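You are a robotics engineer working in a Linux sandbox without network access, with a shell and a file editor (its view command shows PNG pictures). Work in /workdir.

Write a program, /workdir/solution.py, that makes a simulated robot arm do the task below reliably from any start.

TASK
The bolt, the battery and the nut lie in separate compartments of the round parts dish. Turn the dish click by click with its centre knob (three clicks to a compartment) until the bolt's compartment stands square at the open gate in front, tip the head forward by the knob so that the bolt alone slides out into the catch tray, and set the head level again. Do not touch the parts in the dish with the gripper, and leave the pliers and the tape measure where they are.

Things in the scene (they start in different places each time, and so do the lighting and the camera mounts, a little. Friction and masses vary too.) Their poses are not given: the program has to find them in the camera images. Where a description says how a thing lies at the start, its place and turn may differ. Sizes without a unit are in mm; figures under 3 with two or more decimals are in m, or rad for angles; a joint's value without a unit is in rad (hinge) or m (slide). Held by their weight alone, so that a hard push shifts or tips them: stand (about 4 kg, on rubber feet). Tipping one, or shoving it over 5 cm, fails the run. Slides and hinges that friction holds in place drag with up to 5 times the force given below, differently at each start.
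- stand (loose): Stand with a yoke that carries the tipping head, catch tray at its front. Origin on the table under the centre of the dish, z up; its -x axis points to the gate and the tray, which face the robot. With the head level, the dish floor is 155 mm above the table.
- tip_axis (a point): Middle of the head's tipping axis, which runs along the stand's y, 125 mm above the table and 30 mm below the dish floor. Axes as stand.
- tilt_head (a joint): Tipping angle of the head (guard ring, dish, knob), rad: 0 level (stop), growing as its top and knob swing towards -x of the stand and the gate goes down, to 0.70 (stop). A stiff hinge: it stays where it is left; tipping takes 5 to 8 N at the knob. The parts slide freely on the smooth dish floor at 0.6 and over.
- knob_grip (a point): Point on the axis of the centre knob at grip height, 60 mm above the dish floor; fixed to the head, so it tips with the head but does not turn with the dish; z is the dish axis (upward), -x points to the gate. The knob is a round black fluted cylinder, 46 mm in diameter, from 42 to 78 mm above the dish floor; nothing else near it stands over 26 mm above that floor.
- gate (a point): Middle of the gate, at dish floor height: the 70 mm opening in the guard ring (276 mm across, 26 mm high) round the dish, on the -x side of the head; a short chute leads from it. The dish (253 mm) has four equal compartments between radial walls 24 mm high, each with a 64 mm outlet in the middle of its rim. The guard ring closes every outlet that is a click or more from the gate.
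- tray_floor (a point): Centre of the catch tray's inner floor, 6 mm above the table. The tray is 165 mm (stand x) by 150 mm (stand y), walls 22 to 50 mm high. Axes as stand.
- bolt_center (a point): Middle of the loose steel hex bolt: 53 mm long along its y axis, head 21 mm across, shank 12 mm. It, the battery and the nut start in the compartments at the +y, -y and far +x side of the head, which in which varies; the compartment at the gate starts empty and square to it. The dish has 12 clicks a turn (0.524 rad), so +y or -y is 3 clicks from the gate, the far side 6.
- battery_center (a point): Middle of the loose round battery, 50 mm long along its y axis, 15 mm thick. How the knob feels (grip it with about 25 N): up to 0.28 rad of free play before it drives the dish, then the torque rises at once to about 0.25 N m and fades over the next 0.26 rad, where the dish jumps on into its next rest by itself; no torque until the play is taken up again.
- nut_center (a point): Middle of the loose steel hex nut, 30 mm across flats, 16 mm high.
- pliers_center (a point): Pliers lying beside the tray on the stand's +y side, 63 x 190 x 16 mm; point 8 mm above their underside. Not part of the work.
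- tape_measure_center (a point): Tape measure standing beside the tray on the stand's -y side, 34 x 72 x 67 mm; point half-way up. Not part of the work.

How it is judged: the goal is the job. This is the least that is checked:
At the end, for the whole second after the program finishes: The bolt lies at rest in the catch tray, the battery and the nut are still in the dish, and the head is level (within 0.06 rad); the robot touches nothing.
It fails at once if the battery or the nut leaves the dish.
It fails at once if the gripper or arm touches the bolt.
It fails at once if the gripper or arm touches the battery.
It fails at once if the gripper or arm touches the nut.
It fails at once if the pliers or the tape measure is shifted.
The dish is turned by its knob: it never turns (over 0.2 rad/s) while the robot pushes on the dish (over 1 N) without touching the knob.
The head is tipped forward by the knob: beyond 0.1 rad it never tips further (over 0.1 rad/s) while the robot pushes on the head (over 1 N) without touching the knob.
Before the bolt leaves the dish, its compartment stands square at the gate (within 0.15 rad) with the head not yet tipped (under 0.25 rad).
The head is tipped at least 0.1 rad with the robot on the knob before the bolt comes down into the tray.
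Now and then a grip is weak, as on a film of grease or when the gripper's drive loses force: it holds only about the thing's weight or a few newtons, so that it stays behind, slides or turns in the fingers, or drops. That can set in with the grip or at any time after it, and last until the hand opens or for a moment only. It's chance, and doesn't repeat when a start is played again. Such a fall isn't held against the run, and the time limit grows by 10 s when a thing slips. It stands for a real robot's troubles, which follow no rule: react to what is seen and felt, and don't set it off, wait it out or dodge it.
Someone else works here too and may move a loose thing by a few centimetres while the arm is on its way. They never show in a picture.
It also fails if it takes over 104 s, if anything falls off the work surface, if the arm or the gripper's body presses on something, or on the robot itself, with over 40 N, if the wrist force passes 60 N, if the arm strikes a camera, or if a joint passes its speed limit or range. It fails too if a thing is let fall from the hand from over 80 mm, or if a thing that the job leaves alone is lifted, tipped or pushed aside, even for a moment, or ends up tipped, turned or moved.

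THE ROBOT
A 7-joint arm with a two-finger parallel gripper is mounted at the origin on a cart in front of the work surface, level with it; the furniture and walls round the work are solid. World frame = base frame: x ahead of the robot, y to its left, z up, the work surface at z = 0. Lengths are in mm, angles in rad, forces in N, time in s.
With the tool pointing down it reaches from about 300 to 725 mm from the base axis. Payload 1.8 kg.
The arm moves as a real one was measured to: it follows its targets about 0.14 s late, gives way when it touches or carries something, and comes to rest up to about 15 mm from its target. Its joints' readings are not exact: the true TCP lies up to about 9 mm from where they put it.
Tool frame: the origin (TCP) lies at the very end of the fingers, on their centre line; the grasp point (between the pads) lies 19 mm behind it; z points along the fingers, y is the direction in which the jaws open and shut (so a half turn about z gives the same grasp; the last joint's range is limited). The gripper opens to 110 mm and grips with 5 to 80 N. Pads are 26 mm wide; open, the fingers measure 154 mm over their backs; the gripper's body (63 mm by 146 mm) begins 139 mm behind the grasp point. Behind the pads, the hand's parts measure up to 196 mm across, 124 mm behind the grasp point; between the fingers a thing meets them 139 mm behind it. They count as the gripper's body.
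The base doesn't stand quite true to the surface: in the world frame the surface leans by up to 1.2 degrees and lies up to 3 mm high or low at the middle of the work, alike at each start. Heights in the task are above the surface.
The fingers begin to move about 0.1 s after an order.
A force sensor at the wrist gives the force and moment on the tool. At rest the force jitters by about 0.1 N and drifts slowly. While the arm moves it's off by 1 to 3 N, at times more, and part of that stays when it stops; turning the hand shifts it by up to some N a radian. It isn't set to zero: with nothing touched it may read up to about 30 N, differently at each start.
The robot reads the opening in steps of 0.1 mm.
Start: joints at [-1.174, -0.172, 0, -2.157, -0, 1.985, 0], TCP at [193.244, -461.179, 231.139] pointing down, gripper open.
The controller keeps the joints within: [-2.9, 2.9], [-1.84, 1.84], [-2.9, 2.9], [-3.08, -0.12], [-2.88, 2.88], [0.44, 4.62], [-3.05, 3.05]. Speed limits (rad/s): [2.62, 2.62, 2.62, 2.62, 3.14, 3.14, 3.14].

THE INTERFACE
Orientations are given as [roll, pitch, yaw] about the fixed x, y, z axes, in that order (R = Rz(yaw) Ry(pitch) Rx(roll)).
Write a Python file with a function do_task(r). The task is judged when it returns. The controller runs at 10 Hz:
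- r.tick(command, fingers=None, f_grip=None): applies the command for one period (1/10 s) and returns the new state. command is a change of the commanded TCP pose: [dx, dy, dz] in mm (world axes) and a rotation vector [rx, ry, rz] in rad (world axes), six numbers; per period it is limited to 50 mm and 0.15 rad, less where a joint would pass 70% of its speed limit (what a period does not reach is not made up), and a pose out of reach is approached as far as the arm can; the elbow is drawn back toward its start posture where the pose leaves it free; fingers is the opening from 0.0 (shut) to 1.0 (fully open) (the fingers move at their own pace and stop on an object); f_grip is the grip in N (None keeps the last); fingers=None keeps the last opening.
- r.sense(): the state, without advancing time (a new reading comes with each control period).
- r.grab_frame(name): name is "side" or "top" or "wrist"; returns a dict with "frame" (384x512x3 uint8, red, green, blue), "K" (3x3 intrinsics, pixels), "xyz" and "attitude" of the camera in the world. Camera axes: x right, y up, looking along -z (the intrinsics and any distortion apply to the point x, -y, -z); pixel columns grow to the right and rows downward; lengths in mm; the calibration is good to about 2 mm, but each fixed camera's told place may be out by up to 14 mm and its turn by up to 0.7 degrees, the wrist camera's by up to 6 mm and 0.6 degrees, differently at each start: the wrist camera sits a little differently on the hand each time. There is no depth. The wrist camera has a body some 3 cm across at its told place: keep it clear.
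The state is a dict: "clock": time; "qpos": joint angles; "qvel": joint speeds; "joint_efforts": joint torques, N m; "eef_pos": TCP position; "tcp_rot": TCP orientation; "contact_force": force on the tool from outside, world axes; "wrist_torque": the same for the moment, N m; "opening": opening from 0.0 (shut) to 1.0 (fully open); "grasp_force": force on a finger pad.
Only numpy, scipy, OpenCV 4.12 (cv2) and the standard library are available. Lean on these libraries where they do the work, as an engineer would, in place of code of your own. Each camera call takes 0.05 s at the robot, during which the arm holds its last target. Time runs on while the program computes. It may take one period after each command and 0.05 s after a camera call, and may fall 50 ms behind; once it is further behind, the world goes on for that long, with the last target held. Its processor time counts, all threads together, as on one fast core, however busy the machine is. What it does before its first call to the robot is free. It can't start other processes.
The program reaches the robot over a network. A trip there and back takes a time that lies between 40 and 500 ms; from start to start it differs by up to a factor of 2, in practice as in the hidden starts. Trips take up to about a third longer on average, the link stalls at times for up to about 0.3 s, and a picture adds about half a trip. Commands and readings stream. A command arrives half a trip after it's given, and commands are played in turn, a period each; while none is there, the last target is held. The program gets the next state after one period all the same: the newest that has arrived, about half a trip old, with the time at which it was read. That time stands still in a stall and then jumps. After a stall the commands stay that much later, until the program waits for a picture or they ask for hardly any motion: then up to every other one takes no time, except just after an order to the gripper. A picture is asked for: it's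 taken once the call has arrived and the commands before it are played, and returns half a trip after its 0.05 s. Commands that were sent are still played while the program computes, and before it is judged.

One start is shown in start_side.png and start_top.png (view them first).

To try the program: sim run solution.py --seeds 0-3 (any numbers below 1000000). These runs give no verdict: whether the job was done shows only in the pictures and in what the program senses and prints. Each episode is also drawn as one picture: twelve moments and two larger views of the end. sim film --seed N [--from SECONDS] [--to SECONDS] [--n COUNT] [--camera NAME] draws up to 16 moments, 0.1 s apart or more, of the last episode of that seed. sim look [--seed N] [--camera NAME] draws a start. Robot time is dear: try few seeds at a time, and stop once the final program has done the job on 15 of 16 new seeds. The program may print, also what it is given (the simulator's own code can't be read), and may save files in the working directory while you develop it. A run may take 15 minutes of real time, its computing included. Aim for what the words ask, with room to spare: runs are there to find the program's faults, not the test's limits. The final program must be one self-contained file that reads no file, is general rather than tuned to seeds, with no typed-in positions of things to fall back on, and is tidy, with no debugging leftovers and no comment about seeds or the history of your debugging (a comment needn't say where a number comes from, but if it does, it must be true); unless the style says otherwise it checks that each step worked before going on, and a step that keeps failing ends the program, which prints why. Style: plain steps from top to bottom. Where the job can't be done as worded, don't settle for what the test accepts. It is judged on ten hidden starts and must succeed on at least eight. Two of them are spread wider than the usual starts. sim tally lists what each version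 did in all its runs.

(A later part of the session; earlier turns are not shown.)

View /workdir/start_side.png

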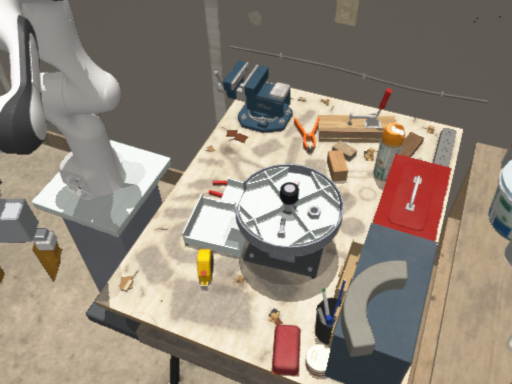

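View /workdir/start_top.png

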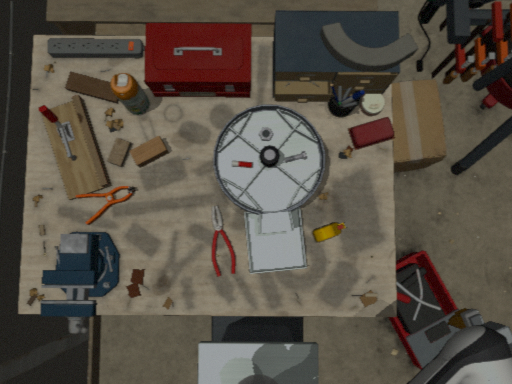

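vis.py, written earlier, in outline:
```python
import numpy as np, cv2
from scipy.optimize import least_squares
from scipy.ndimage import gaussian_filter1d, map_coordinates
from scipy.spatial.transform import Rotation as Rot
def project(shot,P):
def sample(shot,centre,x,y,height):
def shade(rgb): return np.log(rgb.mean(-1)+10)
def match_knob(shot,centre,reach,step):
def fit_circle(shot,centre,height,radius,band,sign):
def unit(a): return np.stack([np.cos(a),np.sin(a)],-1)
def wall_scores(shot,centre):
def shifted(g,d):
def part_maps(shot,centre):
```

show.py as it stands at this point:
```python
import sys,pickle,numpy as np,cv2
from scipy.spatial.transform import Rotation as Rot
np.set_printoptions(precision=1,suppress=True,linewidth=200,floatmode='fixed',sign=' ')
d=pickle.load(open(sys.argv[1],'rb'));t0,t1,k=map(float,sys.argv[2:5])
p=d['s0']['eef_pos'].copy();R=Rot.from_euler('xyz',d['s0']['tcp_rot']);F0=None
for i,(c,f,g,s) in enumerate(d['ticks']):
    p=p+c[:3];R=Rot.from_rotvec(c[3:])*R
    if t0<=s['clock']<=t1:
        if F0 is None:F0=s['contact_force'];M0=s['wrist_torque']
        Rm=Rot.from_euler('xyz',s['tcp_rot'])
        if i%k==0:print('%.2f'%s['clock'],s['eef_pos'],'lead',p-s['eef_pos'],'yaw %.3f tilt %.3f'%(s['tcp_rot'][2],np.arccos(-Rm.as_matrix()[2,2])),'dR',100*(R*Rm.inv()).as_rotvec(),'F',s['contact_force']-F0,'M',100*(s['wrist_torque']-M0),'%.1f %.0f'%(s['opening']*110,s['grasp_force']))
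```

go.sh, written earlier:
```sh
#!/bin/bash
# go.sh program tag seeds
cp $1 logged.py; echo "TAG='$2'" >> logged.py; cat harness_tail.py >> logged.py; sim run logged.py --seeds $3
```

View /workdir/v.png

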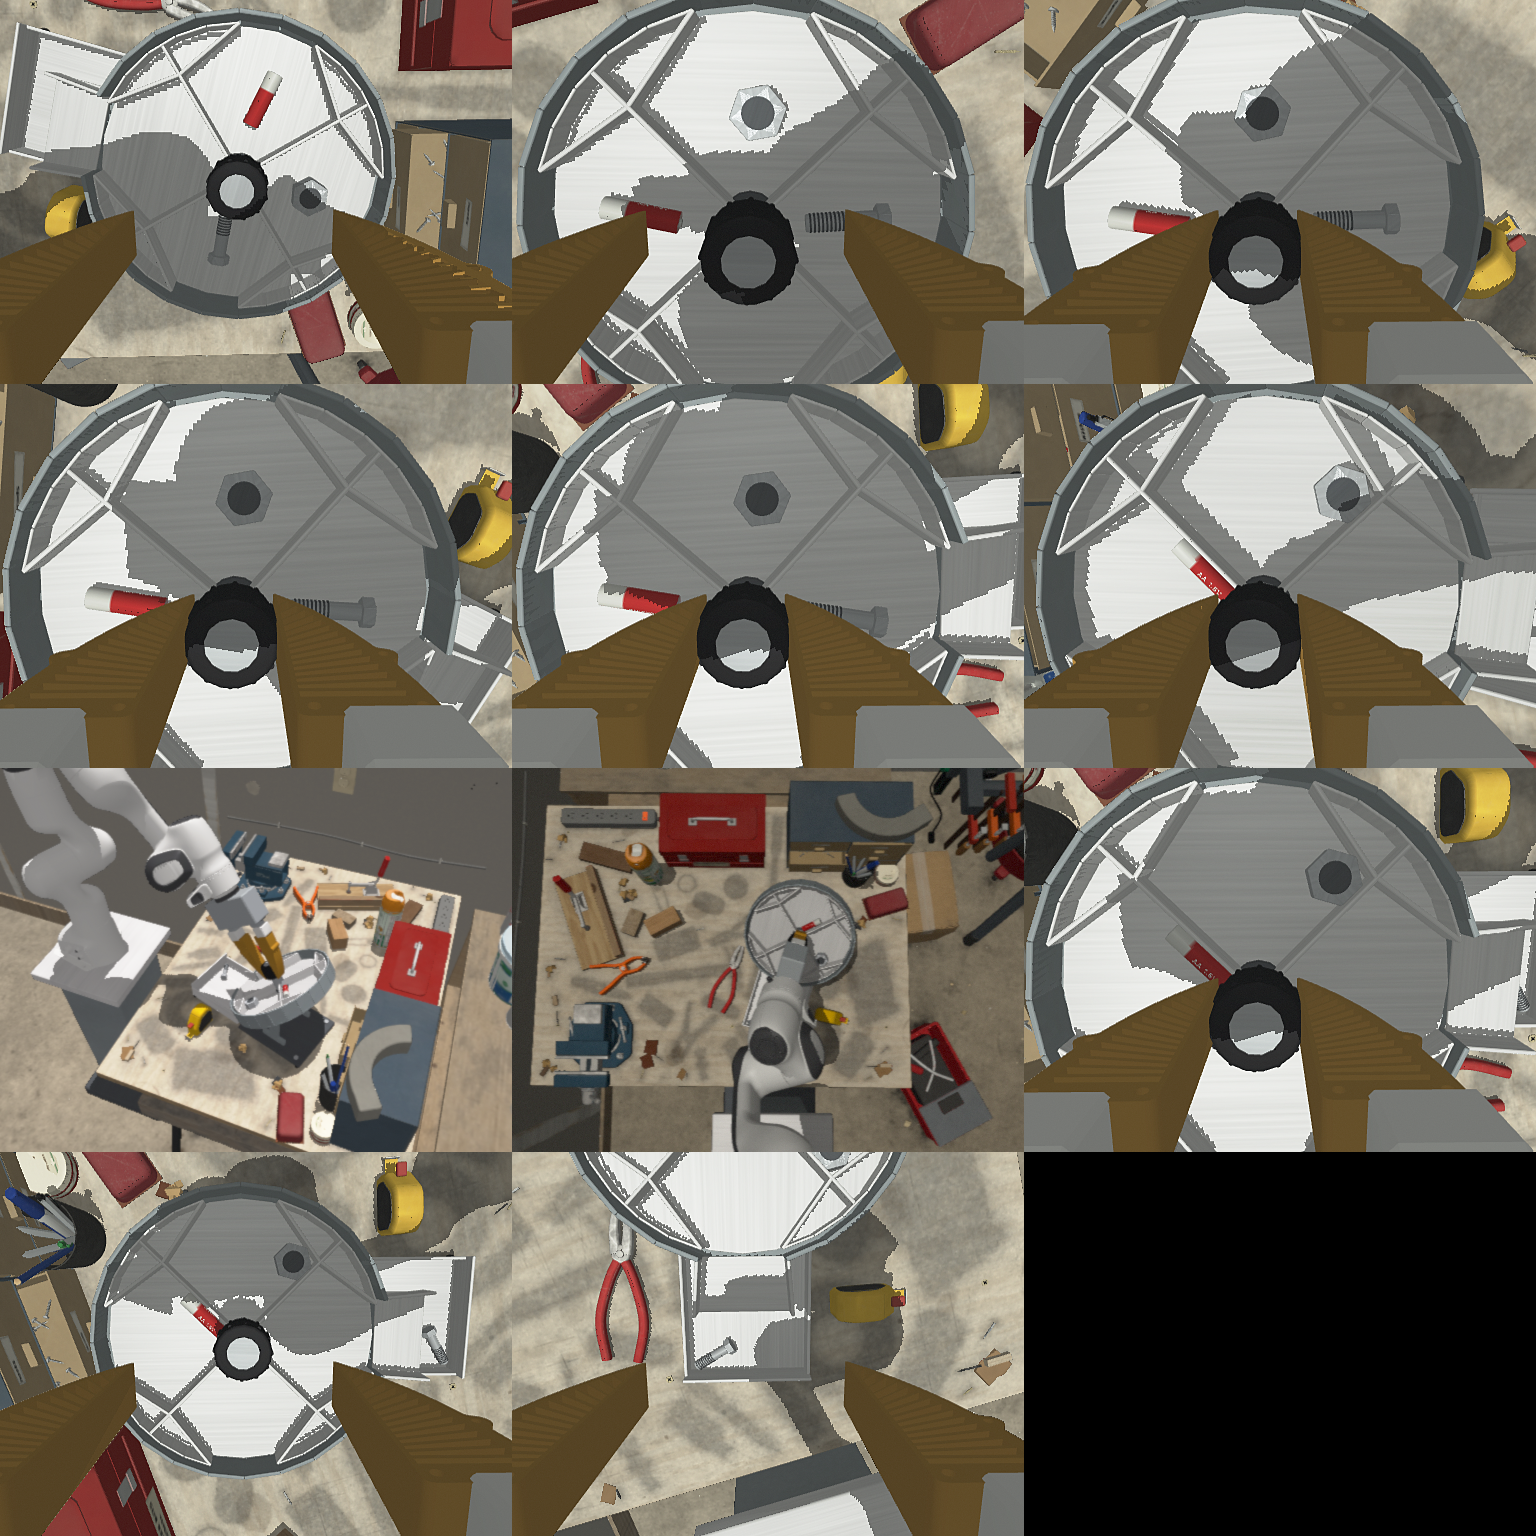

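```bash
cd /workdir; cat > t4.py <<'E'
from vis import *
import pickle
np.set_printoptions(precision=1,suppress=True)
for f,k,o,yaw in(('data/run_a_240_457.pkl',632.23-67.76j,-4.158-1.599j,-.279),('data/run_a_66_439.pkl',648.12+126.97j,-3.53+3.54j,.279)):
    d=pickle.load(open(f,'rb'))
    for i,(n,sh,st) in enumerate(d['shots'][:-1]):
        if n!='wrist':continue
        Rh=Rot.from_euler('xyz',st['tcp_rot']);Z=Rot.from_euler('z',yaw)
        th=-Z.inv().apply(Rh.apply([0,0,-1]))[0];th=np.arcsin(th)
        T=Z*Rot.from_euler('y',-th);piv=np.array([k.real,k.imag,125])
        s=dict(sh);s['xyz']=T.inv().apply(sh['xyz']-Rh.apply([o.real,-o.imag,0])-piv);s['attitude']=(T.inv()*Rot.from_euler('xyz',sh['attitude'])).as_euler('xyz')
        c,sc=match_knob(s,np.array([0,0,30.]),40,1.5);c2,r,q=fit_circle(s,c,CAP_H,13,5,-1)
        c3,r3,q3=fit_circle(s,c2,RING_H,135,7,1);c3,r3,q3=fit_circle(s,c3,RING_H,r3,3,1)
        print(i,'hand %.3f cap %.3f rel %.3f'%(th,th-c2[0]/109,th-(c2[0]-c3[0])/53),c2,c3,'%.2f %.2f r %.2f R %.1f %.2f'%(sc,q,r,r3,q3))
E
python3 t4.py; python3 show.py data/run_a_66_439.pkl 23 38 5
cat > t5.py <<'E'
from vis import *
import pickle,glob,time
def thread_map(shot,centre,height,reach=130):
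    step=.6;a=np.arange(-reach,reach+step/2,step)
    g=shade(sample(shot,centre,a[:,None],a[None,:],height));n=len(a);best=np.zeros_like(g)
    k=[cv2.getGaborKernel((19,11),1.8/step,0,2.8/step,1.2,p,cv2.CV_32F) for p in (0,np.pi/2)]
    k=[(q-q.mean())/abs(q).sum() for q in k]
    for deg in range(0,180,15):
        M=cv2.getRotationMatrix2D(((n-1)/2,)*2,deg,1)
        t=cv2.warpAffine(g,M,(n,n),borderMode=cv2.BORDER_REPLICATE)
        e=cv2.erode(cv2.magnitude(*[cv2.filter2D(t,-1,q) for q in k]),np.ones((9,21)))
        best=np.maximum(best,cv2.warpAffine(e,M,(n,n),flags=cv2.WARP_INVERSE_MAP))
    return g,best
ims=[]
for f,k,yaw in(('data/run_a_240_457.pkl',632.23-67.76j,-.279),('data/run_a_66_439.pkl',648.12+126.97j,.279)):
    d=pickle.load(open(f,'rb'));row=[];row2=[]
    for i,off,h in((1,0,12),(2,0,12),(3,0,12),(-2,0,12),(-2,-190,-137),(-1,-190,-137)):
        z=k+off*np.exp(1j*yaw);t=time.time()
        g,b=thread_map(d['shots'][i][1],np.array([z.real,z.imag,155]),h,110)
        m=b.max();ij=np.unravel_index(b.argmax(),b.shape);b2=b.copy();cv2.circle(b2,(int(ij[1]),int(ij[0])),25,0,-1);print('%.3f %.3f'%(m,b2.max()),time.time()-t)
        row.append(np.exp(g)-10);row2.append(b*3000)
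    ims+=[np.hstack(row),np.hstack(row2)]
cv2.imwrite('v.png',cv2.resize(np.clip(np.vstack(ims),0,255).astype(np.uint8),None,fx=.8,fy=.8,interpolation=cv2.INTER_AREA))
E
python3 t5.py
```

View /workdir/v.png

```text
1 hand 0.004 cap 0.000 rel 0.005 [ 0.5 -0.  30. ] [ 0.5  0.7 30. ] 0.74 1.00 r 13.08 R 134.1 0.85
2 hand 0.005 cap -0.000 rel -0.025 [ 0.6 -0.  30. ] [-1.  -0.2 30. ] 0.80 1.00 r 13.19 R 135.5 0.74
3 hand 0.005 cap -0.001 rel -0.019 [ 0.6  0.1 30. ] [-0.7 -1.1 30. ] 0.75 1.00 r 13.13 R 135.3 0.78
4 hand -0.002 cap 0.010 rel 0.002 [-1.3 -1.2 30. ] [-1.1  0.6 30. ] 0.76 1.00 r 13.30 R 135.2 0.69
5 hand -0.004 cap 0.013 rel -0.018 [-1.9 -0.6 30. ] [-2.6 -0.2 30. ] 0.60 1.00 r 13.33 R 137.1 0.62
6 hand -0.006 cap 0.014 rel 0.017 [-2.2  0.1 30. ] [-0.9  1.2 30. ] 0.56 1.00 r 13.32 R 135.4 0.70
7 hand -0.009 cap 0.011 rel 0.021 [-2.2  0.6 30. ] [-0.6  1.2 30. ] 0.58 1.00 r 13.32 R 135.3 0.76
8 hand 0.644 cap 0.592 rel 0.620 [ 5.7  1.9 30. ] [ 4.4  2.7 30. ] 0.61 1.00 r 13.35 R 133.6 0.60
11 hand 0.010 cap 0.049 rel 0.037 [-4.2  0.6 30. ] [-2.7  1.4 30. ] 0.55 0.99 r 13.34 R 137.2 0.64
12 hand 0.007 cap 0.037 rel 0.075 [-3.2  0.2 30. ] [ 0.4  0.7 30. ] 0.73 1.00 r 13.06 R 134.1 0.90
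1 hand 0.004 cap -0.000 rel -0.002 [ 0.4  0.  30. ] [ 0.1  1.1 30. ] 0.79 1.00 r 13.12 R 134.4 0.89
2 hand 0.000 cap 0.000 rel 0.008 [ 0.  -0.1 30. ] [ 0.4  1.3 30. ] 0.78 1.00 r 13.07 R 134.3 0.90
3 hand -0.000 cap -0.000 rel 0.004 [-0. -0. 30.] [ 0.2  1.4 30. ] 0.75 1.00 r 13.06 R 134.1 0.93
4 hand -0.005 cap 0.015 rel 0.017 [-2.1 -0.  30. ] [-1.   1.3 30. ] 0.77 1.00 r 13.32 R 135.5 0.76
5 hand -0.004 cap 0.012 rel 0.007 [-1.8 -0.2 30. ] [-1.2  1.  30. ] 0.65 1.00 r 13.32 R 135.8 0.77
6 hand -0.006 cap 0.008 rel 0.012 [-1.5 -0.5 30. ] [-0.6  1.  30. ] 0.61 1.00 r 13.30 R 135.6 0.72
7 hand -0.008 cap 0.004 rel 0.011 [-1.3 -0.5 30. ] [-0.3  1.1 30. ] 0.58 1.00 r 13.30 R 135.5 0.71
8 hand 0.651 cap 0.562 rel 0.629 [ 9.7 -0.7 30. ] [ 8.5 -0.2 30. ] 0.66 1.00 r 13.36 R 131.2 0.53
11 hand 0.009 cap 0.050 rel -0.049 [-4.5 -0.4 30. ] [-7.6  0.7 30. ] 0.57 1.00 r 13.27 R 131.8 0.67
12 hand 0.000 cap 0.048 rel 0.025 [-5.2  0.2 30. ] [-3.9  1.7 30. ] 0.76 1.00 r 13.06 R 135.0 0.62
23.28 [ 647.0  129.3  198.8] lead [-2.4  0.9  8.4] yaw 1.900 tilt 0.008 dR [ 0.0 -0.8  3.0] F [-0.2 -0.4  1.0] M [ 3.7 -1.3 -0.8] 43.4 25
24.12 [ 647.0  129.2  198.8] lead [-2.4  1.0  8.4] yaw 1.907 tilt 0.008 dR [-0.0 -0.8 -5.7] F [ 0.1 -0.1  0.9] M [31.7  2.2 -0.4] 43.4 25
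24.62 [ 647.0  129.1  198.8] lead [-3.6  0.7  8.4] yaw 1.866 tilt 0.008 dR [ 0.5 -2.5 -1.6] F [ 0.7  1.1  0.4] M [ 59.8 -17.7  -1.1] 43.4 25
25.12 [ 647.4  129.0  198.9] lead [-10.0  -0.8   7.8] yaw 1.866 tilt 0.024 dR [ 2.5 -7.4 -1.6] F [ 3.8  2.6  1.1] M [ 70.0  24.3   0.6] 43.5 25
25.62 [ 643.8  127.8  199.0] lead [-12.2  -1.4   6.9] yaw 1.860 tilt 0.105 dR [ 3.0 -7.6 -0.9] F [ 4.9  2.6  1.4] M [ 62.1  48.4   4.0] 43.8 25
26.12 [ 638.3  126.2  198.6] lead [-12.5  -1.4   5.9] yaw 1.848 tilt 0.190 dR [ 3.0 -7.5  0.2] F [ 4.7  3.0  1.9] M [ 57.5  60.9   6.8] 43.8 25
26.61 [ 633.0  124.7  197.7] lead [-12.8  -1.5   4.9] yaw 1.842 tilt 0.273 dR [ 3.0 -7.7  0.8] F [ 4.3  2.9  2.2] M [ 53.5  74.4   8.3] 43.8 25
27.12 [ 627.8  123.2  196.5] lead [-13.1  -1.6   3.7] yaw 1.842 tilt 0.355 dR [ 3.0 -8.0  0.8] F [ 5.3  2.5  1.7] M [ 55.3  32.3   6.1] 43.8 25
27.61 [ 624.5  122.2  195.3] lead [-15.1  -2.1   2.0] yaw 1.843 tilt 0.430 dR [ 3.1 -8.9  0.8] F [ 4.6  2.9  4.0] M [ 39.9  84.4   7.7] 44.1 25
28.12 [ 619.1  120.7  193.1] lead [-14.6  -2.0   1.0] yaw 1.843 tilt 0.519 dR [ 2.8 -8.6  0.7] F [ 4.5  2.5  4.3] M [ 28.3  96.4   6.6] 44.1 25
28.62 [ 613.8  119.2  190.3] lead [-12.3  -1.4   1.5] yaw 1.844 tilt 0.607 dR [ 1.5 -5.0  0.6] F [ 3.4  1.7  3.9] M [  19.3  109.9    5.1] 44.1 25
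29.11 [ 611.2  118.4  188.6] lead [-9.6 -0.6  3.2] yaw 1.844 tilt 0.650 dR [ 0.5 -0.9  0.6] F [ 4.8  2.5  3.6] M [ 26.5  87.8   5.4] 44.0 25
29.62 [ 611.2  118.4  188.6] lead [-9.6 -0.6  3.2] yaw 1.843 tilt 0.650 dR [ 0.4 -0.9  0.7] F [ 4.8  2.5  3.5] M [ 25.7  86.8   5.5] 44.0 25
31.22 [ 611.2  118.5  188.6] lead [-8.7 -0.4  4.0] yaw 1.843 tilt 0.651 dR [-0.3  0.7  0.7] F [ 4.7  2.6  3.8] M [ 24.3  88.6   3.6] 44.0 25
31.74 [ 610.6  118.6  188.6] lead [-3.2  1.0  7.4] yaw 1.854 tilt 0.622 dR [-1.1  6.3 -0.5] F [ 9.3  1.6 -2.5] M [ 11.6 -26.3 -28.4] 43.6 25
32.23 [ 609.5  118.5  189.5] lead [ 3.0  2.5  9.6] yaw 1.856 tilt 0.542 dR [-1.7  6.6 -0.6] F [ 8.2  0.9 -5.8] M [ 11.2 -69.6 -31.4] 43.9 25
32.74 [ 614.4  120.0  192.4] lead [ 3.6  2.6  9.3] yaw 1.858 tilt 0.459 dR [-2.0  6.7 -0.8] F [ 6.9  0.2 -4.3] M [  1.1 -70.7 -29.9] 43.9 25
33.24 [ 619.4  121.5  194.9] lead [ 4.2  2.7  8.9] yaw 1.860 tilt 0.376 dR [-2.3  6.8 -0.9] F [ 6.1 -0.1 -3.1] M [ -1.0 -81.3 -26.1] 43.9 25
33.73 [ 624.4  123.0  196.8] lead [ 4.9  2.8  8.5] yaw 1.861 tilt 0.295 dR [-2.4  7.1 -1.0] F [ 5.3  0.3 -3.3] M [ -0.6 -91.7 -21.4] 43.9 25
34.23 [ 629.9  124.5  198.4] lead [ 5.2  2.9  8.1] yaw 1.861 tilt 0.209 dR [-2.4  7.0 -1.1] F [ 4.2 -0.6 -2.5] M [   4.2 -103.4  -14.9] 43.9 25
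34.73 [ 635.3  126.1  199.5] lead [ 5.7  3.1  7.6] yaw 1.862 tilt 0.126 dR [-2.5  7.1 -1.2] F [ 4.1 -0.7 -2.4] M [  10.3 -115.4   -7.9] 43.9 25
35.22 [ 640.8  127.7  200.0] lead [ 3.8  2.5  7.1] yaw 1.862 tilt 0.042 dR [-1.5  3.9 -1.2] F [ 3.5 -0.7 -1.9] M [  19.2 -128.7   -2.5] 43.9 25
35.73 [ 643.2  128.3  200.1] lead [ 1.3  1.8  7.0] yaw 1.862 tilt 0.009 dR [-0.6  0.7 -1.2] F [ 2.6 -0.3 -1.0] M [ 14.5 -84.2   0.7] 43.9 25
36.58 [ 643.2  128.3  200.1] lead [ 1.3  1.8  7.0] yaw 1.862 tilt 0.009 dR [-0.6  0.7 -1.2] F [ 2.4 -0.4 -0.7] M [ 14.7 -84.1   0.2] 43.9 25
37.07 [ 642.2  132.8  203.6] lead [ 2.3 -2.7  3.6] yaw 1.864 tilt 0.009 dR [-0.8  0.5 -1.4] F [ 3.7  1.8  1.6] M [ 57.1 -36.5   0.0] 109.8 0
37.57 [ 642.2  132.8  203.6] lead [ 2.4 -2.6 22.6] yaw 1.864 tilt 0.009 dR [-0.8  0.5 -1.4] F [ 3.8  1.6  1.4] M [ 56.4 -36.7   0.3] 110.0 0
0.142 0.038 0.14779067039489746
0.171 0.065 0.14687585830688477
0.117 0.045 0.13598966598510742
0.037 0.029 0.1423807144165039
0.033 0.017 0.14847993850708008
0.065 0.032 0.150282621383667
0.080 0.044 0.14874696731567383
0.122 0.062 0.1551201343536377
0.106 0.046 0.13884687423706055
0.043 0.029 0.14328765869140625
0.023 0.021 0.14307618141174316
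0.036 0.029 0.14298081398010254
```

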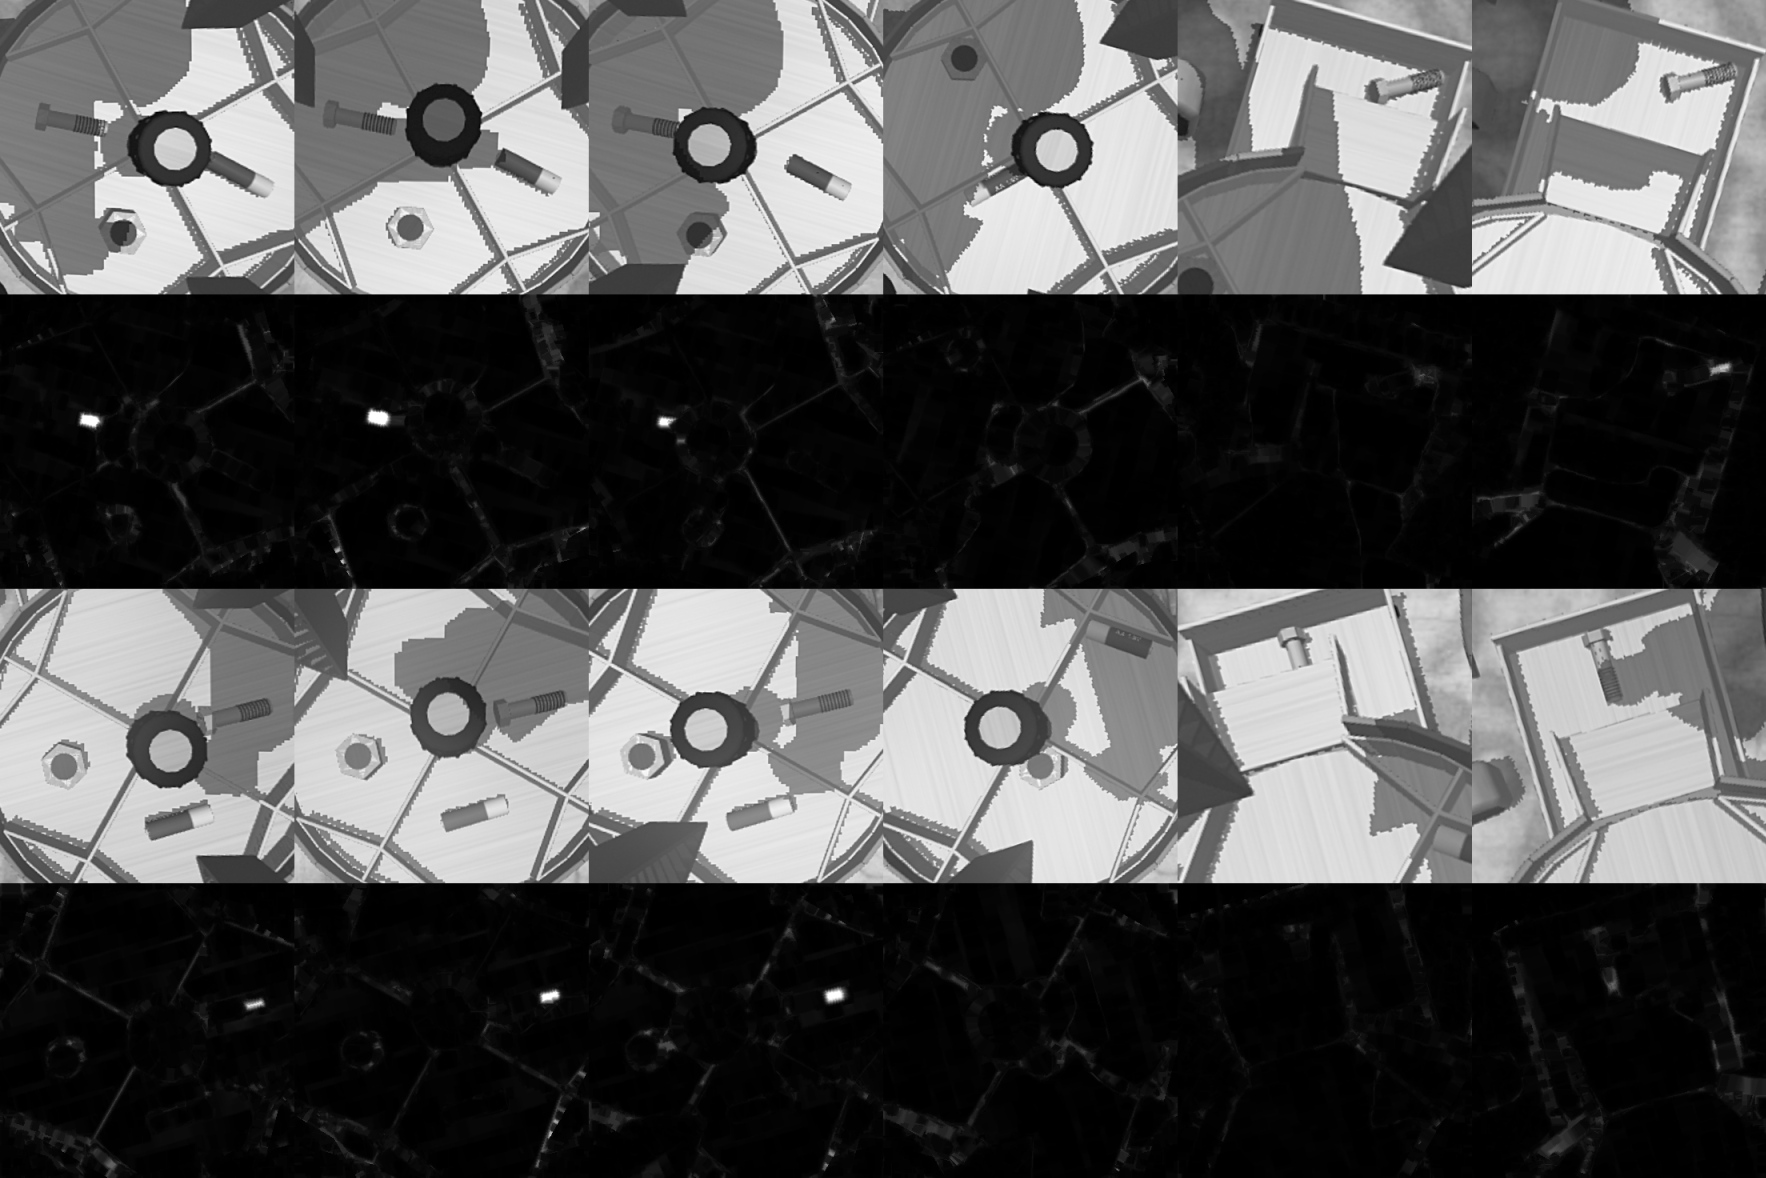

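```bash
cd /workdir; cat > solution.py <<'E'
"""Click the bolt's compartment round to the gate, tip the bolt into the tray, level the head.

Lengths in mm, angles in rad. Places on the head are complex numbers x + iy in the head's
own axes (-x points to the gate), with a height above the dish floor.
"""
from dataclasses import dataclass, replace
from itertools import permutations

import cv2
import numpy as np
from scipy.ndimage import gaussian_filter1d
from scipy.optimize import least_squares
from scipy.spatial.transform import Rotation

# The stand and its head.
AXIS_HEIGHT = 125.0         # tipping axis above the table
FLOOR_ABOVE_AXIS = 30.0
CAP_HEIGHT, CAP_RADIUS = 79.0, 13.1         # pale cap on top of the knob
RING_HEIGHT, RING_RADIUS = 26.0, 134.2      # inner top edge of the guard ring
WALL_HEIGHT = 24.0
KNOB_WIDTH = 46.0
THREAD_PITCH = 2.8
QUARTER = np.pi / 2
CLICK = np.pi / 6

# The hand. Heights are those of the fingertips above the dish floor.
FULL_OPENING = 110.0
SURVEY_HEIGHT, HOVER_HEIGHT, GRIP_HEIGHT = 160.0, 100.0, 44.0
MIN_REACH, MAX_REACH = 330.0, 660.0         # comfortable range for taking pictures
TURN_GRIP, TIP_GRIP = 25.0, 40.0
OVERTRAVEL = 0.08           # turn past each click, still inside the knob's free play
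POUR_TILT = 0.67
FLEX, MAX_FLEX = 0.05, 0.16                 # usual and greatest lead of the hand over the head
TRIES = 4
LAST_POUR_START = 70.0      # s; a later pour would not end within the time limit


class StepFailed(Exception):
    """A step did not work and cannot be tried again."""


@dataclass
class Head:
    """Pose of the tipping head: middle of its axis, yaw of the stand, tipping angle."""
    axis: np.ndarray
    yaw: float = 0.0
    tilt: float = 0.0

    def rotation(self):
        return Rotation.from_euler("ZY", [self.yaw, -self.tilt])

    def point(self, place, height):
        place = np.asarray(place, complex)
        local = np.stack([place.real, place.imag,
                          np.full(place.shape, height + FLOOR_ABOVE_AXIS)], -1)
        return self.axis + local @ self.rotation().as_matrix().T

    def shifted(self, place):
        return replace(self, axis=self.axis + self.rotation().apply([place.real, place.imag, 0]))

    def hand_pose(self, height, heading, place=0):
        """The hand pointing at the dish floor; at heading 0 its camera is on the far side."""
        return (self.point(place, height),
                self.rotation() * Rotation.from_euler("xyz", [np.pi, 0, heading]))


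# ---------------------------------------------------------------- seeing

def sample(shot, head, places, height):
    """Colours that the picture shows at a 2-D array of places on the head."""
    camera = Rotation.from_euler("xyz", shot["attitude"]).as_matrix()
    x, y, z = np.moveaxis((head.point(places, height) - shot["xyz"]) @ camera, -1, 0)
    k = shot["K"]
    u, v = k[0, 2] - k[0, 0] * x / z, k[1, 2] + k[1, 1] * y / z
    return cv2.remap(shot["frame"].astype(np.float32), u.astype(np.float32),
                     v.astype(np.float32), cv2.INTER_LINEAR, borderMode=cv2.BORDER_REPLICATE)


def shade(shot, head, places, height):
    """Log brightness, in which an edge is as strong in a shadow as in the light."""
    return np.log(sample(shot, head, places, height).mean(-1) + 10)


def grid(reach, step):
    ticks = step * np.arange(-round(reach / step), round(reach / step) + 1)
    return ticks[:, None] + 1j * ticks


def wrap(angle, period):
    return (angle + period / 2) % period - period / 2


def match_knob(shot, head, reach):
    """Place that looks most like a pale cap on a black knob over a pale floor, and how much."""
    places, radius = grid(reach + 36, 1.5), abs(grid(36, 1.5))
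    template = ((radius < CAP_RADIUS) | (radius > KNOB_WIDTH / 2 + 1)).astype(np.float32)
    match = cv2.matchTemplate(shade(shot, head, places, CAP_HEIGHT), template,
                              cv2.TM_CCOEFF_NORMED)
    row, col = np.add(np.unravel_index(match.argmax(), match.shape), len(template) // 2)
    return places[row, col], match.max()


def fit_circle(shot, head, centre, radius, height, band, outward):
    """Centre, radius and inlier share of a round edge that brightens (+1) or darkens outward."""
    rays = np.exp(2j * np.pi * np.arange(120) / 120)[:, None]
    places = centre + rays * np.arange(radius - band, radius + band, 0.25)
    slope = outward * gaussian_filter1d(shade(shot, head, places, height), 2, axis=1, order=1)
    edge = places[np.arange(len(rays)), slope.argmax(1)]
    fit = least_squares(lambda p: abs(edge - complex(p[0], p[1])) - p[2],
                        [centre.real, centre.imag, radius], loss="cauchy", f_scale=0.7)
    return complex(*fit.x[:2]), fit.x[2], np.mean(abs(fit.fun) < 1.5)


def find_cap(shot, head, reach):
    """Place of the middle of the knob's cap in a wrist picture."""
    place, _ = match_knob(shot, head, reach)
    place, radius, share = fit_circle(shot, head, place, CAP_RADIUS, CAP_HEIGHT, 5, -1)
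    if share < 0.6 or abs(radius - CAP_RADIUS) > 2:
        raise StepFailed("the wrist camera does not see the knob")
    return place


def floor_error(shot, head):
    """How much higher the dish is than the head's pose says, from the size of the guard ring."""
    centre, radius, _ = fit_circle(shot, head, 0j, RING_RADIUS, RING_HEIGHT, 7, +1)
    _, radius, _ = fit_circle(shot, head, centre, radius, RING_HEIGHT, 3, +1)
    return (shot["xyz"] - head.point(0, RING_HEIGHT))[2] * (1 - RING_RADIUS / radius)


def measure_tilt(shot, head, guess):
    """Tipping angle of the head, from how far the knob's cap has swung round the axis."""
    for reach in (45, 12):
        place = find_cap(shot, replace(head, tilt=guess), reach)
        guess -= np.arctan(place.real / (CAP_HEIGHT + FLOOR_ABOVE_AXIS))
    return guess


def measure_dish_angle(shot, head, near):
    """Turn of the dish from square, by its walls, which repeat every quarter turn."""
    fork = 99 * np.exp(1j * np.pi / 4)
    walls = [(0.35 * fork, 1.22 * fork), (fork, 124 + 33j), (fork, 33 + 124j)]
    steps = np.linspace(0.1, 0.9, 12)[:, None, None]
    patch = 1j * np.arange(-3, 3.1, 1.5)[:, None] + np.array([0, 1.5])
    model = np.concatenate([a + (b - a) * (steps + patch / abs(b - a)) for a, b in walls])
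    angles = np.radians(np.arange(0, 360, 0.5))
    seen = shade(shot, head, np.exp(1j * angles)[:, None] * model.ravel(), WALL_HEIGHT)
    seen = seen.reshape(-1, *model.shape)
    across, along = (np.minimum(abs(np.diff(seen, axis=i)), 0.08).mean((1, 2, 3)) for i in (2, 3))
    score = gaussian_filter1d((across - along).reshape(4, -1).mean(0), 2, mode="wrap")
    if score.max() < 0.007:
        raise StepFailed("the walls of the dish cannot be made out")
    return near + wrap(angles[score.argmax()] - near, QUARTER)


def battery_map(shot, head):
    """Places, and how much each looks like the battery's red sleeve (1 = clearly)."""
    places = grid(120, 1.0)
    red, green, blue = np.moveaxis(sample(shot, head, places, 12), -1, 0)
    sleeve = (red - green > 0.3 * red) & (abs(green - blue) < 0.15 * red) & (red > 40)
    return places, cv2.blur(sleeve.astype(np.float32), (11, 11))


def nut_map(shot, head):
    """Places, and how much each looks like the nut's hole: darker than the steel all round."""
    places = grid(120, 1.0)
    seen = cv2.GaussianBlur(shade(shot, head, places, 16), (0, 0), 0.7)

    def moved(by):
        return cv2.warpAffine(seen, np.float32([[1, 0, by.real], [0, 1, by.imag]]), seen.shape,
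                              borderMode=cv2.BORDER_REPLICATE)

    rim = [moved(12 * ray) - moved(6 * ray) for ray in np.exp(2j * np.pi * np.arange(16) / 16)]
    return places, np.sort(rim, 0)[1] / 0.3


def bolt_map(shot, head, middle=0, height=12):
    """Places, and how much each looks like the bolt's thread: a patch of fine, even stripes."""
    step = 0.6
    places = middle + grid(120, step)
    seen = shade(shot, head, places, height)
    kernels = [cv2.getGaborKernel((19, 11), 1.8 / step, 0, THREAD_PITCH / step, 1.2, phase,
                                  cv2.CV_32F) for phase in (0, QUARTER)]
    kernels = [(k - k.mean()) / abs(k).sum() for k in kernels]
    best = np.zeros_like(seen)
    for degrees in range(0, 180, 15):
        turn = cv2.getRotationMatrix2D((len(seen) // 2,) * 2, degrees, 1)
        turned = cv2.warpAffine(seen, turn, seen.shape, borderMode=cv2.BORDER_REPLICATE)
        stripes = cv2.magnitude(*(cv2.filter2D(turned, -1, k) for k in kernels))
        stripes = cv2.erode(stripes, np.ones((9, 21), np.uint8))
        best = np.maximum(best, cv2.warpAffine(stripes, turn, seen.shape,
                                               flags=cv2.WARP_INVERSE_MAP))
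    return places, best / 0.1


def compartment_scores(places, likeness):
    """Best likeness in each compartment: far side, +y, gate, -y."""
    scores = []
    for quarter in range(4):
        p = places / 1j ** quarter
        inside = (p.real - abs(p.imag) > 8) & (abs(p) > 30) & (p.real + 1.45 * abs(p.imag) < 155)
        scores.append(likeness[inside & (p.real < 115)].max())
    return np.clip(scores, 0, 1)


# ---------------------------------------------------------------- moving

class Robot:
    """The arm, driven by absolute poses, with its gripper and wrist camera."""

    def __init__(self, r):
        self.r = r
        self.state = r.sense()
        self.position = np.array(self.state["eef_pos"], float)
        self.rotation = Rotation.from_euler("xyz", self.state["tcp_rot"])
        self.sent = self.position
        self.trim = np.zeros(3)             # added to targets against sag and joint friction
        self.camera_error = np.zeros(3)     # of the wrist camera's told place, in its own axes
        self.grip = None                    # (opening, force) while the knob is held

    def send(self, position, rotation, **gripper):
        target = position + self.trim
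        turn = (rotation * self.rotation.inv()).as_rotvec()
        self.state = self.r.tick(np.r_[target - self.sent, turn], **gripper)
        self.position, self.rotation, self.sent = position, rotation, target

    def wait(self, ticks, **gripper):
        for _ in range(ticks):
            self.send(self.position, self.rotation, **gripper)

    def move(self, position, rotation, speed=300.0, turn_speed=1.3, max_force=np.inf):
        """Go smoothly along a line. Returns False if the hand met something on the way."""
        start, start_rotation = self.position, self.rotation
        free_force = self.state["contact_force"]
        turn = (rotation * start_rotation.inv()).as_rotvec()
        seconds = 1.5 * max(np.linalg.norm(position - start) / speed,
                            np.linalg.norm(turn) / turn_speed)
        for share in np.linspace(0, 1, int(10 * seconds) + 3)[1:]:
            share = share ** 2 * (3 - 2 * share)
            self.send(start + share * (position - start),
                      Rotation.from_rotvec(share * turn) * start_rotation)
            if np.linalg.norm(self.state["contact_force"] - free_force) > max_force:
                return False
        return True

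    def settle(self):
        """Trim the target until the arm rests where it was told to."""
        self.wait(4)
        for _ in range(15):
            error = self.position - self.state["eef_pos"]
            if np.all(abs(error) < [2, 2, 3]):
                return
            self.trim = self.trim + 0.2 * error
            self.wait(1)
        if np.linalg.norm(error) > 8:
            raise StepFailed("the arm does not reach its place over the knob")

    def look(self):
        self.wait(3)
        shot = dict(self.r.grab_frame("wrist"))
        shot["xyz"] = shot["xyz"] - Rotation.from_euler("xyz", shot["attitude"]).apply(
            self.camera_error)
        return shot

    def width(self):
        return self.state["opening"] * FULL_OPENING

    def close(self, force):
        """Close the fingers. Returns whether they stopped on the knob."""
        self.wait(10, fingers=0.0, f_grip=force)
        self.grip = (self.width(), force)
        return abs(self.width() - KNOB_WIDTH) < 8 and self.grip_is_firm()

    def grip_is_firm(self):
        width, force = self.grip
        return abs(self.width() - width) < 4 and self.state["grasp_force"] > 0.4 * force

    def release(self):
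        self.wait(7, fingers=0.75)
        self.grip = None


def within_reach(position):
    """The nearest place at the same height that the arm reaches with ease."""
    radius = np.linalg.norm(position[:2])
    return np.r_[position[:2] * np.clip(radius, MIN_REACH, MAX_REACH) / radius, position[2]]


def withdraw(robot):
    """Open the hand and draw it straight back, clear of the knob."""
    robot.wait(1 if robot.grip is None else 7, fingers=1.0)
    robot.grip = None
    robot.move(robot.position - robot.rotation.apply([0, 0, 80]), robot.rotation, speed=150)


# ---------------------------------------------------------------- the steps

def find_head_from_above(r):
    """Rough place of the head, from the top camera."""
    shot = r.grab_frame("top")
    head = Head(np.r_[shot["xyz"][:2], AXIS_HEIGHT])
    place, likeness = match_knob(shot, head, 390)
    print("DBG top", head.shifted(place).axis, likeness)
    if likeness < 0.45:
        raise StepFailed("the top camera does not see the knob")
    return head.shifted(place)


def survey(robot, head):
    """Pose of the head from three headings of the hand, and the pictures with the head in each.

    The error of the camera's mount turns with the hand and the knob does not, which tells
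    the two apart. The pictures only agree if the stand stayed put while they were taken.
    """
    head = replace(head, yaw=0.0)
    headings = [-QUARTER, 0, QUARTER]
    for _ in range(TRIES):
        robot.camera_error = np.zeros(3)
        views = []
        for heading in headings:
            position, rotation = head.hand_pose(SURVEY_HEIGHT, heading)
            robot.move(within_reach(position), rotation, speed=400)
            shot = robot.look()
            views.append((shot, head.shifted(find_cap(shot, head, 100))))
        cameras = [Rotation.from_euler("xyz", shot["attitude"]).as_matrix() for shot, _ in views]
        model = np.vstack([np.c_[np.eye(2), camera[:2, :2]] for camera in cameras])
        places = np.concatenate([seen.axis[:2] for _, seen in views])
        fit = np.linalg.lstsq(model, places, rcond=None)[0]
        yaws = [measure_dish_angle(shot, seen, 0.0) for shot, seen in views]
        print("DBG survey", fit.round(1), abs(model @ fit - places).max(), yaws, [floor_error(*v) for v in views])
        if abs(model @ fit - places).max() < 2.5 and np.ptp(yaws) < 0.06:
            robot.camera_error = np.r_[fit[2:], 0]
            rise = np.clip(np.median([floor_error(*view) for view in views]), -10, 10)
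            head = Head(np.r_[fit[:2], head.axis[2] + rise], np.mean(yaws))
            return head, [(shot, replace(seen, yaw=head.yaw)) for shot, seen in views]
        head = views[-1][1]
        headings.reverse()
    raise StepFailed("the pictures of the dish do not agree on where it is")


def count_clicks(views):
    """Clicks (anticlockwise from above) that bring the bolt's compartment to the gate."""
    scores = np.array([np.mean([compartment_scores(*part_map(*view)) for view in views], 0)
                       for part_map in (bolt_map, battery_map, nut_map)])
    layouts = sorted((scores[range(3), layout].sum(), layout) for layout in permutations((0, 1, 3)))
    (runner_up, _), (best, (bolt, _, nut)) = layouts[-2:]
    print("DBG parts", scores.round(2).tolist(), best - runner_up)
    if best - runner_up < 0.3:
        raise StepFailed("the bolt, the battery and the nut cannot be told apart")
    if bolt == 0:   # from the far side, take the nut past the open gate: the battery could roll
        return 6 if nut == 1 else -6
    return 3 if bolt == 1 else -3


def turning_heading(clicks):
    """Heading from which these clicks end with the jaws in line with the gate."""
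    return np.sign(clicks) * QUARTER - clicks * CLICK


def reach_round_knob(robot, head):
    """Survey the dish and lower the open hand round the knob. Returns the head and the clicks."""
    robot.move(np.r_[robot.position[:2], head.point(0, SURVEY_HEIGHT)[2]], robot.rotation)
    for _ in range(TRIES):
        head, views = survey(robot, head)
        clicks = count_clicks(views)
        heading = turning_heading(clicks)
        robot.move(*head.hand_pose(HOVER_HEIGHT, heading))
        offset = find_cap(robot.look(), head, 80)
        print("DBG hover", offset)
        if abs(offset) < 7 and robot.move(*head.hand_pose(GRIP_HEIGHT, heading), speed=60,
                                          max_force=8):
            offset = find_cap(robot.look(), head, 60)
            print("DBG low", offset)
            if abs(offset) < 7:
                return head.shifted(offset), clicks
        print("The knob is not where it was seen; looking again.")
        withdraw(robot)
    raise StepFailed("the hand cannot be brought round the knob")


def take_knob(robot, head, heading, force):
    """Centre the open hand on the knob, square to the head, and grip."""
    for _ in range(TRIES):
        robot.move(*head.hand_pose(GRIP_HEIGHT, heading), speed=60)
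        robot.settle()
        if robot.close(force):
            return
        print("The grip did not take; gripping again.")
        robot.release()
    raise StepFailed("the knob cannot be gripped")


def turn_dish(robot, head, clicks):
    """Turn the dish one click at a time, checking each in a picture; ends with the hand open."""
    angle = 0.0
    for attempt in range(TRIES):
        done = round(angle / CLICK)
        way, heading = np.sign(clicks - done), turning_heading(clicks - done)
        take_knob(robot, head, heading, min(TURN_GRIP + 5 * attempt, TIP_GRIP))
        for click in range(1, abs(clicks - done) + 1):
            pose = head.hand_pose(GRIP_HEIGHT, heading + way * (click * CLICK + OVERTRAVEL))
            robot.move(*pose, turn_speed=0.7, max_force=20)
            expected = (done + way * click) * CLICK
            angle = measure_dish_angle(robot.look(), head, expected - way * CLICK / 2)
            print("DBG click", round(angle - expected, 3))
            if abs(angle - expected) > 0.15:
                print("The dish did not follow the hand; gripping again.")
                break
        robot.release()
        angle = measure_dish_angle(robot.look(), head, angle)
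        if round(angle / CLICK) == clicks:
            break
    print("DBG turned", angle - clicks * CLICK)
    if abs(angle - clicks * CLICK) > 0.1:
        raise StepFailed("the bolt's compartment does not come square to the gate")


def hand_tilt(robot, head):
    """The tipping angle at which the head would be square to the hand's target."""
    x, _, z = Rotation.from_euler("z", -head.yaw).apply(robot.rotation.apply([0, 0, -1]))
    return np.arctan2(-x, z)


def swing(robot, head, heading, tilt):
    """Carry the knob round the tipping axis. Returns False if the grip gives or the head jams."""
    start, start_force = hand_tilt(robot, head), robot.state["contact_force"]
    for angle in np.linspace(start, tilt, int(abs(tilt - start) / 0.018) + 2)[1:]:
        robot.send(*replace(head, tilt=angle).hand_pose(GRIP_HEIGHT, heading))
        force = np.linalg.norm(robot.state["contact_force"] - start_force)
        if force > 25 or not robot.grip_is_firm():
            return False
    return True


def tilt_head(robot, head, heading, aim, tolerance):
    """Tip the head by the knob until a picture shows it at the aim; updates head.tilt."""
    way, lead = np.sign(aim - head.tilt), FLEX
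    for _ in range(TRIES + 1):
        if robot.grip is None:
            take_knob(robot, head, heading, TIP_GRIP)
        held = swing(robot, head, heading, aim + way * lead)
        if not held:
            print("The knob did not follow the hand; gripping again.")
            robot.release()
        head.tilt = measure_tilt(robot.look(), head, hand_tilt(robot, head))
        short = way * (aim - head.tilt)
        print("DBG tilt", aim, round(lead, 3), round(head.tilt, 3), robot.state["clock"])
        if short < tolerance or (held and lead == MAX_FLEX and short < 0.12):
            return      # there, or pressed against the stop
        if held:
            lead = min(lead + short, MAX_FLEX)
    raise StepFailed(f"the head stays at {head.tilt:.2f} rad on its way to {aim:.2f} rad")


def level_head(robot, head, heading):
    """Bring the head back to its level stop, let go, and check that it stays there."""
    for _ in range(TRIES):
        tilt_head(robot, head, heading, -0.01, 0.03)
        robot.release()
        head.tilt = measure_tilt(robot.look(), head, head.tilt)
        print("DBG level", head.tilt)
        if head.tilt < 0.035:
            return
    raise StepFailed("the head does not stay level")


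def look_from(robot, head, place, height):
    position, rotation = head.hand_pose(height, 0, place)
    position = within_reach(position)
    robot.move(np.r_[position[:2], robot.position[2]], rotation)
    robot.move(position, rotation)
    return robot.look()


def bolt_is_on_head(robot, head):
    """Whether the bolt still lies in the gate's compartment or on the chute."""
    shot = look_from(robot, head, -110, GRIP_HEIGHT + 80)
    places, likeness = bolt_map(shot, head, middle=-100)
    half_width = np.minimum(np.minimum(-places.real - 8, (160 + places.real) / 1.45).clip(30), 70)
    inside = (places.real < -30) & (places.real > -190) & (abs(places.imag) < half_width)
    print("DBG on head", likeness[inside].max())
    return likeness[inside].max() > 0.7


def bolt_is_in_tray(robot, head):
    """Whether the bolt shows in the part of the tray that the chute does not hide."""
    shot = look_from(robot, head, -300, 0)
    places, likeness = bolt_map(shot, head, middle=-210, height=-137)
    inside = (places.real < -155) & (places.real > -275) & (abs(places.imag) < 72)
    print("DBG in tray", likeness[inside].max())
    return likeness[inside].max() > 0.5


def do_task(r):
    robot = Robot(r)
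    try:
        # 1. Find the dish, work out the clicks, and bring the open hand round the knob.
        head = find_head_from_above(r)
        head, clicks = reach_round_knob(robot, head)
        print(f"The bolt is {clicks} clicks from the gate.")

        # 2. Turn the bolt's compartment to the gate.
        turn_dish(robot, head, clicks)

        # 3. Tip the bolt out and level the head. With the jaws in line with the gate the pads
        #    push the knob with their faces, so tipping does not rest on friction.
        heading = np.sign(clicks) * QUARTER
        while True:
            tilt_head(robot, head, heading, POUR_TILT, 0.04)
            robot.wait(12)
            level_head(robot, head, heading)
            withdraw(robot)
            if not bolt_is_on_head(robot, head):
                break
            if robot.state["clock"] > LAST_POUR_START:
                raise StepFailed("the bolt does not slide out")
            print("The bolt is still on the head; tipping again.")
            robot.move(*head.hand_pose(HOVER_HEIGHT + 20, heading))
            if not robot.move(*head.hand_pose(GRIP_HEIGHT, heading), speed=60, max_force=8):
                raise StepFailed("the hand met something on its way back to the knob")

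        # 4. See where the bolt has landed.
        if bolt_is_in_tray(robot, head):
            print("Done: the bolt is in the tray and the head is level.")
        else:
            print("The bolt has left the dish and the head is level, but the bolt is not to be "
                  "seen in the open part of the tray.")
    except StepFailed as reason:
        print(f"Stopped: {reason}.")
        withdraw(robot)
E
python3 - <<'E'
import pickle,glob,numpy as np
from solution import *
class R:
    def __init__(s,f):s.f=f
    def grab_frame(s,n):return s.f
for f in sorted(glob.glob('data/p0_*')): find_head_from_above(R(pickle.load(open(f,'rb'))['top']))
for f in sorted(glob.glob('data/run_a*')):
    d=pickle.load(open(f,'rb'));h=find_head_from_above(R(d['shots'][0][1]))
    v=[(s[1],h.shifted(find_cap(s[1],h,100))) for s in d['shots'][1:4]]
    y=[measure_dish_angle(*x,0) for x in v];print(y,[floor_error(*x) for x in v])
    print(count_clicks([(s,replace(x,yaw=y[0])) for s,x in v]))
E
```

```text
DBG top [631.11400208 -70.64726735 125.        ] 0.80029154
DBG top [629.85712368 139.27379259 125.        ] 0.76265365
DBG top [622.85940432  13.73244768 125.        ] 0.78649914
DBG top [628.12820335 -40.3977682  125.        ] 0.7639608
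DBG top [631.11400208 -70.64726735 125.        ] 0.80029154
[np.float64(-0.2879793265790642), np.float64(-0.2879793265790642), np.float64(-0.27925268031909267)] [np.float64(-0.2663630297602593), np.float64(3.447339663698425), np.float64(2.6936851469631415)]
DBG parts [[0.23999999463558197, 0.09000000357627869, 0.15000000596046448, 1.0], [0.0, 1.0, 0.0, 0.0], [1.0, 0.07000000029802322, 0.029999999329447746, 0.47999998927116394]] 1.2819325
-3
DBG top [629.85712368 139.27379259 125.        ] 0.76265365
[np.float64(0.2705260340591211), np.float64(0.27925268031909267), np.float64(0.27925268031909267)] [np.float64(0.5572136786838054), np.float64(-0.07035264399578771), np.float64(-0.3552459539435628)]
DBG parts [[0.12999999523162842, 0.9700000286102295, 0.14000000059604645, 0.28999999165534973], [1.0, 0.0, 0.0, 0.0], [0.03999999910593033, 0.25999999046325684, 0.03999999910593033, 1.0]] 1.4152783
3
```

```bash
cd /workdir; ./go.sh solution.py b 2-5
```

```text
seed 2: ran (41.51 s, 0.7 s of it while the program computed)
  peaks (forces smoothed over 0.04 s; joint_speed as a share of its limit): {'wrist_N': 16.98, 'joint_speed': 0.37}
  printed:
    DBG top [628.12820335 -40.3977682  125.        ] 0.7639608
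    DBG survey [623.2 -40.5   2.6  -4.2] 0.019641472503394652 [np.float64(-0.253072741539178), np.float64(-0.253072741539178), np.float64(-0.253072741539178)] [np.float64(-3.2227108164843803), np.float64(-3.5575398178233724), np.float64(-3.739452245703183)]
    DBG parts [[0.14000000059604645, 0.30000001192092896, 0.27000001072883606, 1.0], [1.0, 0.0, 0.0, 0.0], [0.029999999329447746, 1.0, 0.12999999523162842, 0.6200000047683716]] 1.0730207
    DBG hover (-1.435368852611054+0.39004870754511284j)
    DBG low (-2.1297989589122417+0.5677147585710683j)
    The bolt is -3 clicks from the gate.
    DBG click 0.017
    DBG click 0.017
    DBG click 0.017
    DBG turned 0.008726646259971327
    DBG tilt 0.67 0.05 0.631 31.625
    Stopped: the wrist camera does not see the knob.
    end 40.0 /workdir/data/run_b_18_164.pkl
seed 3: ran (55.03 s, 0.95 s of it while the program computed)
  peaks (forces smoothed over 0.04 s; joint_speed as a share of its limit): {'wrist_N': 9.09, 'joint_speed': 0.39}
  printed:
    DBG top [622.85940432  13.73244768 125.        ] 0.78649914
    DBG survey [ 6.289e+02  2.730e+01  4.000e-01 -1.000e+00] 0.06770124956244672 [np.float64(0.05235987755982985), np.float64(0.05235987755982985), np.float64(0.06108652381980151)] [np.float64(2.003706101250715), np.float64(1.536594703482881), np.float64(1.0118471947842176)]
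    DBG parts [[1.0, 0.3700000047683716, 0.07000000029802322, 0.11999999731779099], [0.0, 0.0, 0.0, 1.0], [0.4399999976158142, 0.7900000214576721, 0.029999999329447746, 0.3700000047683716]] 0.9796231
    DBG hover (-0.7035625851776406-0.2801290764707572j)
    DBG low (-1.1644702809892462-0.049010416609305454j)
    The bolt is 6 clicks from the gate.
    DBG click -0.009
    DBG click 0.0
    DBG click -0.009
    DBG click -0.009
    DBG click 0.0
    DBG click -0.009
    DBG turned 0.0
    DBG tilt 0.67 0.05 0.654 38.475
    DBG tilt -0.01 0.05 -0.009 44.7917
    DBG level -0.007625909106136686
    DBG on head 0.15652665
    DBG in tray 1.5936553
    Done: the bolt is in the tray and the head is level.
    end 53.6 /workdir/data/run_b_217_1.pkl
seed 4: ran (49.12 s, 0.73 s of it while the program computed)
  peaks (forces smoothed over 0.04 s; joint_speed as a share of its limit): {'wrist_N': 20.16, 'joint_speed': 0.39}
  printed:
    DBG top [600.59858874 -51.1220507  125.        ] 0.83392876
    DBG survey [620.8 -54.7   1.1   1.9] 0.03024052686816958 [np.float64(-0.24434609527920603), np.float64(-0.24434609527920603), np.float64(-0.253072741539178)] [np.float64(-6.543006584362018), np.float64(-6.716863961442437), np.float64(-6.948930114946243)]
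    DBG parts [[0.12999999523162842, 0.8899999856948853, 0.07000000029802322, 0.25999999046325684], [1.0, 0.0, 0.0, 0.0], [0.23000000417232513, 0.5899999737739563, 0.019999999552965164, 0.9800000190734863]] 1.0249457
    DBG hover (-2.2304147987649676+0.04954472025451062j)
    DBG low (-2.971082291056738-0.06135972251989058j)
    The bolt is 3 clicks from the gate.
    DBG click -0.0
    DBG click -0.009
    DBG click -0.009
    DBG turned 0.0
    DBG tilt 0.67 0.05 0.611 32.4583
    DBG tilt 0.67 0.109 0.614 33.6
    DBG tilt 0.67 0.16 0.632 34.7667
    DBG tilt -0.01 0.05 0.102 41.6167
    DBG tilt -0.01 0.16 0.117 43.1083
    DBG tilt -0.01 0.16 0.118 43.9333
    DBG tilt -0.01 0.16 0.118 44.6833
    DBG tilt -0.01 0.16 0.118 45.475
    Stopped: the head stays at 0.12 rad on its way to -0.01 rad.
    end 47.5 /workdir/data/run_b_543_48.pkl
seed 5: ran (50.88 s, 1.05 s of it while the program computed)
  peaks (forces smoothed over 0.04 s; joint_speed as a share of its limit): {'wrist_N': 18.22, 'joint_speed': 0.63}
  printed:
    DBG top [621.44889802 119.83687102 125.        ] 0.79275084
    DBG survey [629.9 126.    2.6   4.8] 0.03701246342905051 [np.float64(-0.13089969389957457), np.float64(-0.13089969389957457), np.float64(-0.13962634015954656)] [np.float64(-3.1310789429008365), np.float64(-2.9965267463234757), np.float64(-3.590890664703697)]
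    DBG parts [[0.28999999165534973, 0.10000000149011612, 0.14000000059604645, 1.0], [0.0, 1.0, 0.0, 0.0], [1.0, 0.15000000596046448, 0.10000000149011612, 0.46000000834465027]] 1.2418767
    DBG hover (-1.765238062544878+0.14981247569367026j)
    DBG low (-2.7202929050601505+0.09516155547845026j)
    The bolt is -3 clicks from the gate.
    DBG click 0.017
    DBG click 0.009
    DBG click 0.009
    DBG turned 0.008726646259971327
    DBG tilt 0.67 0.05 0.627 32.8
    DBG tilt 0.67 0.093 0.634 33.8583
    DBG tilt -0.01 0.05 0.016 40.4167
    DBG level 0.016864105540774988
    DBG on head 0.15776053
    DBG in tray 2.5406728
    Done: the bolt is in the tray and the head is level.
    end 49.5 /workdir/data/run_b_102_537.pkl
seed 2 drawn, picture: /workdir/pics/film_12_2.png
seed 3 drawn, picture: /workdir/pics/film_12_3.png
seed 4 drawn, picture: /workdir/pics/film_12_4.png
seed 5 drawn, picture: /workdir/pics/film_12_5.png
4 run
```

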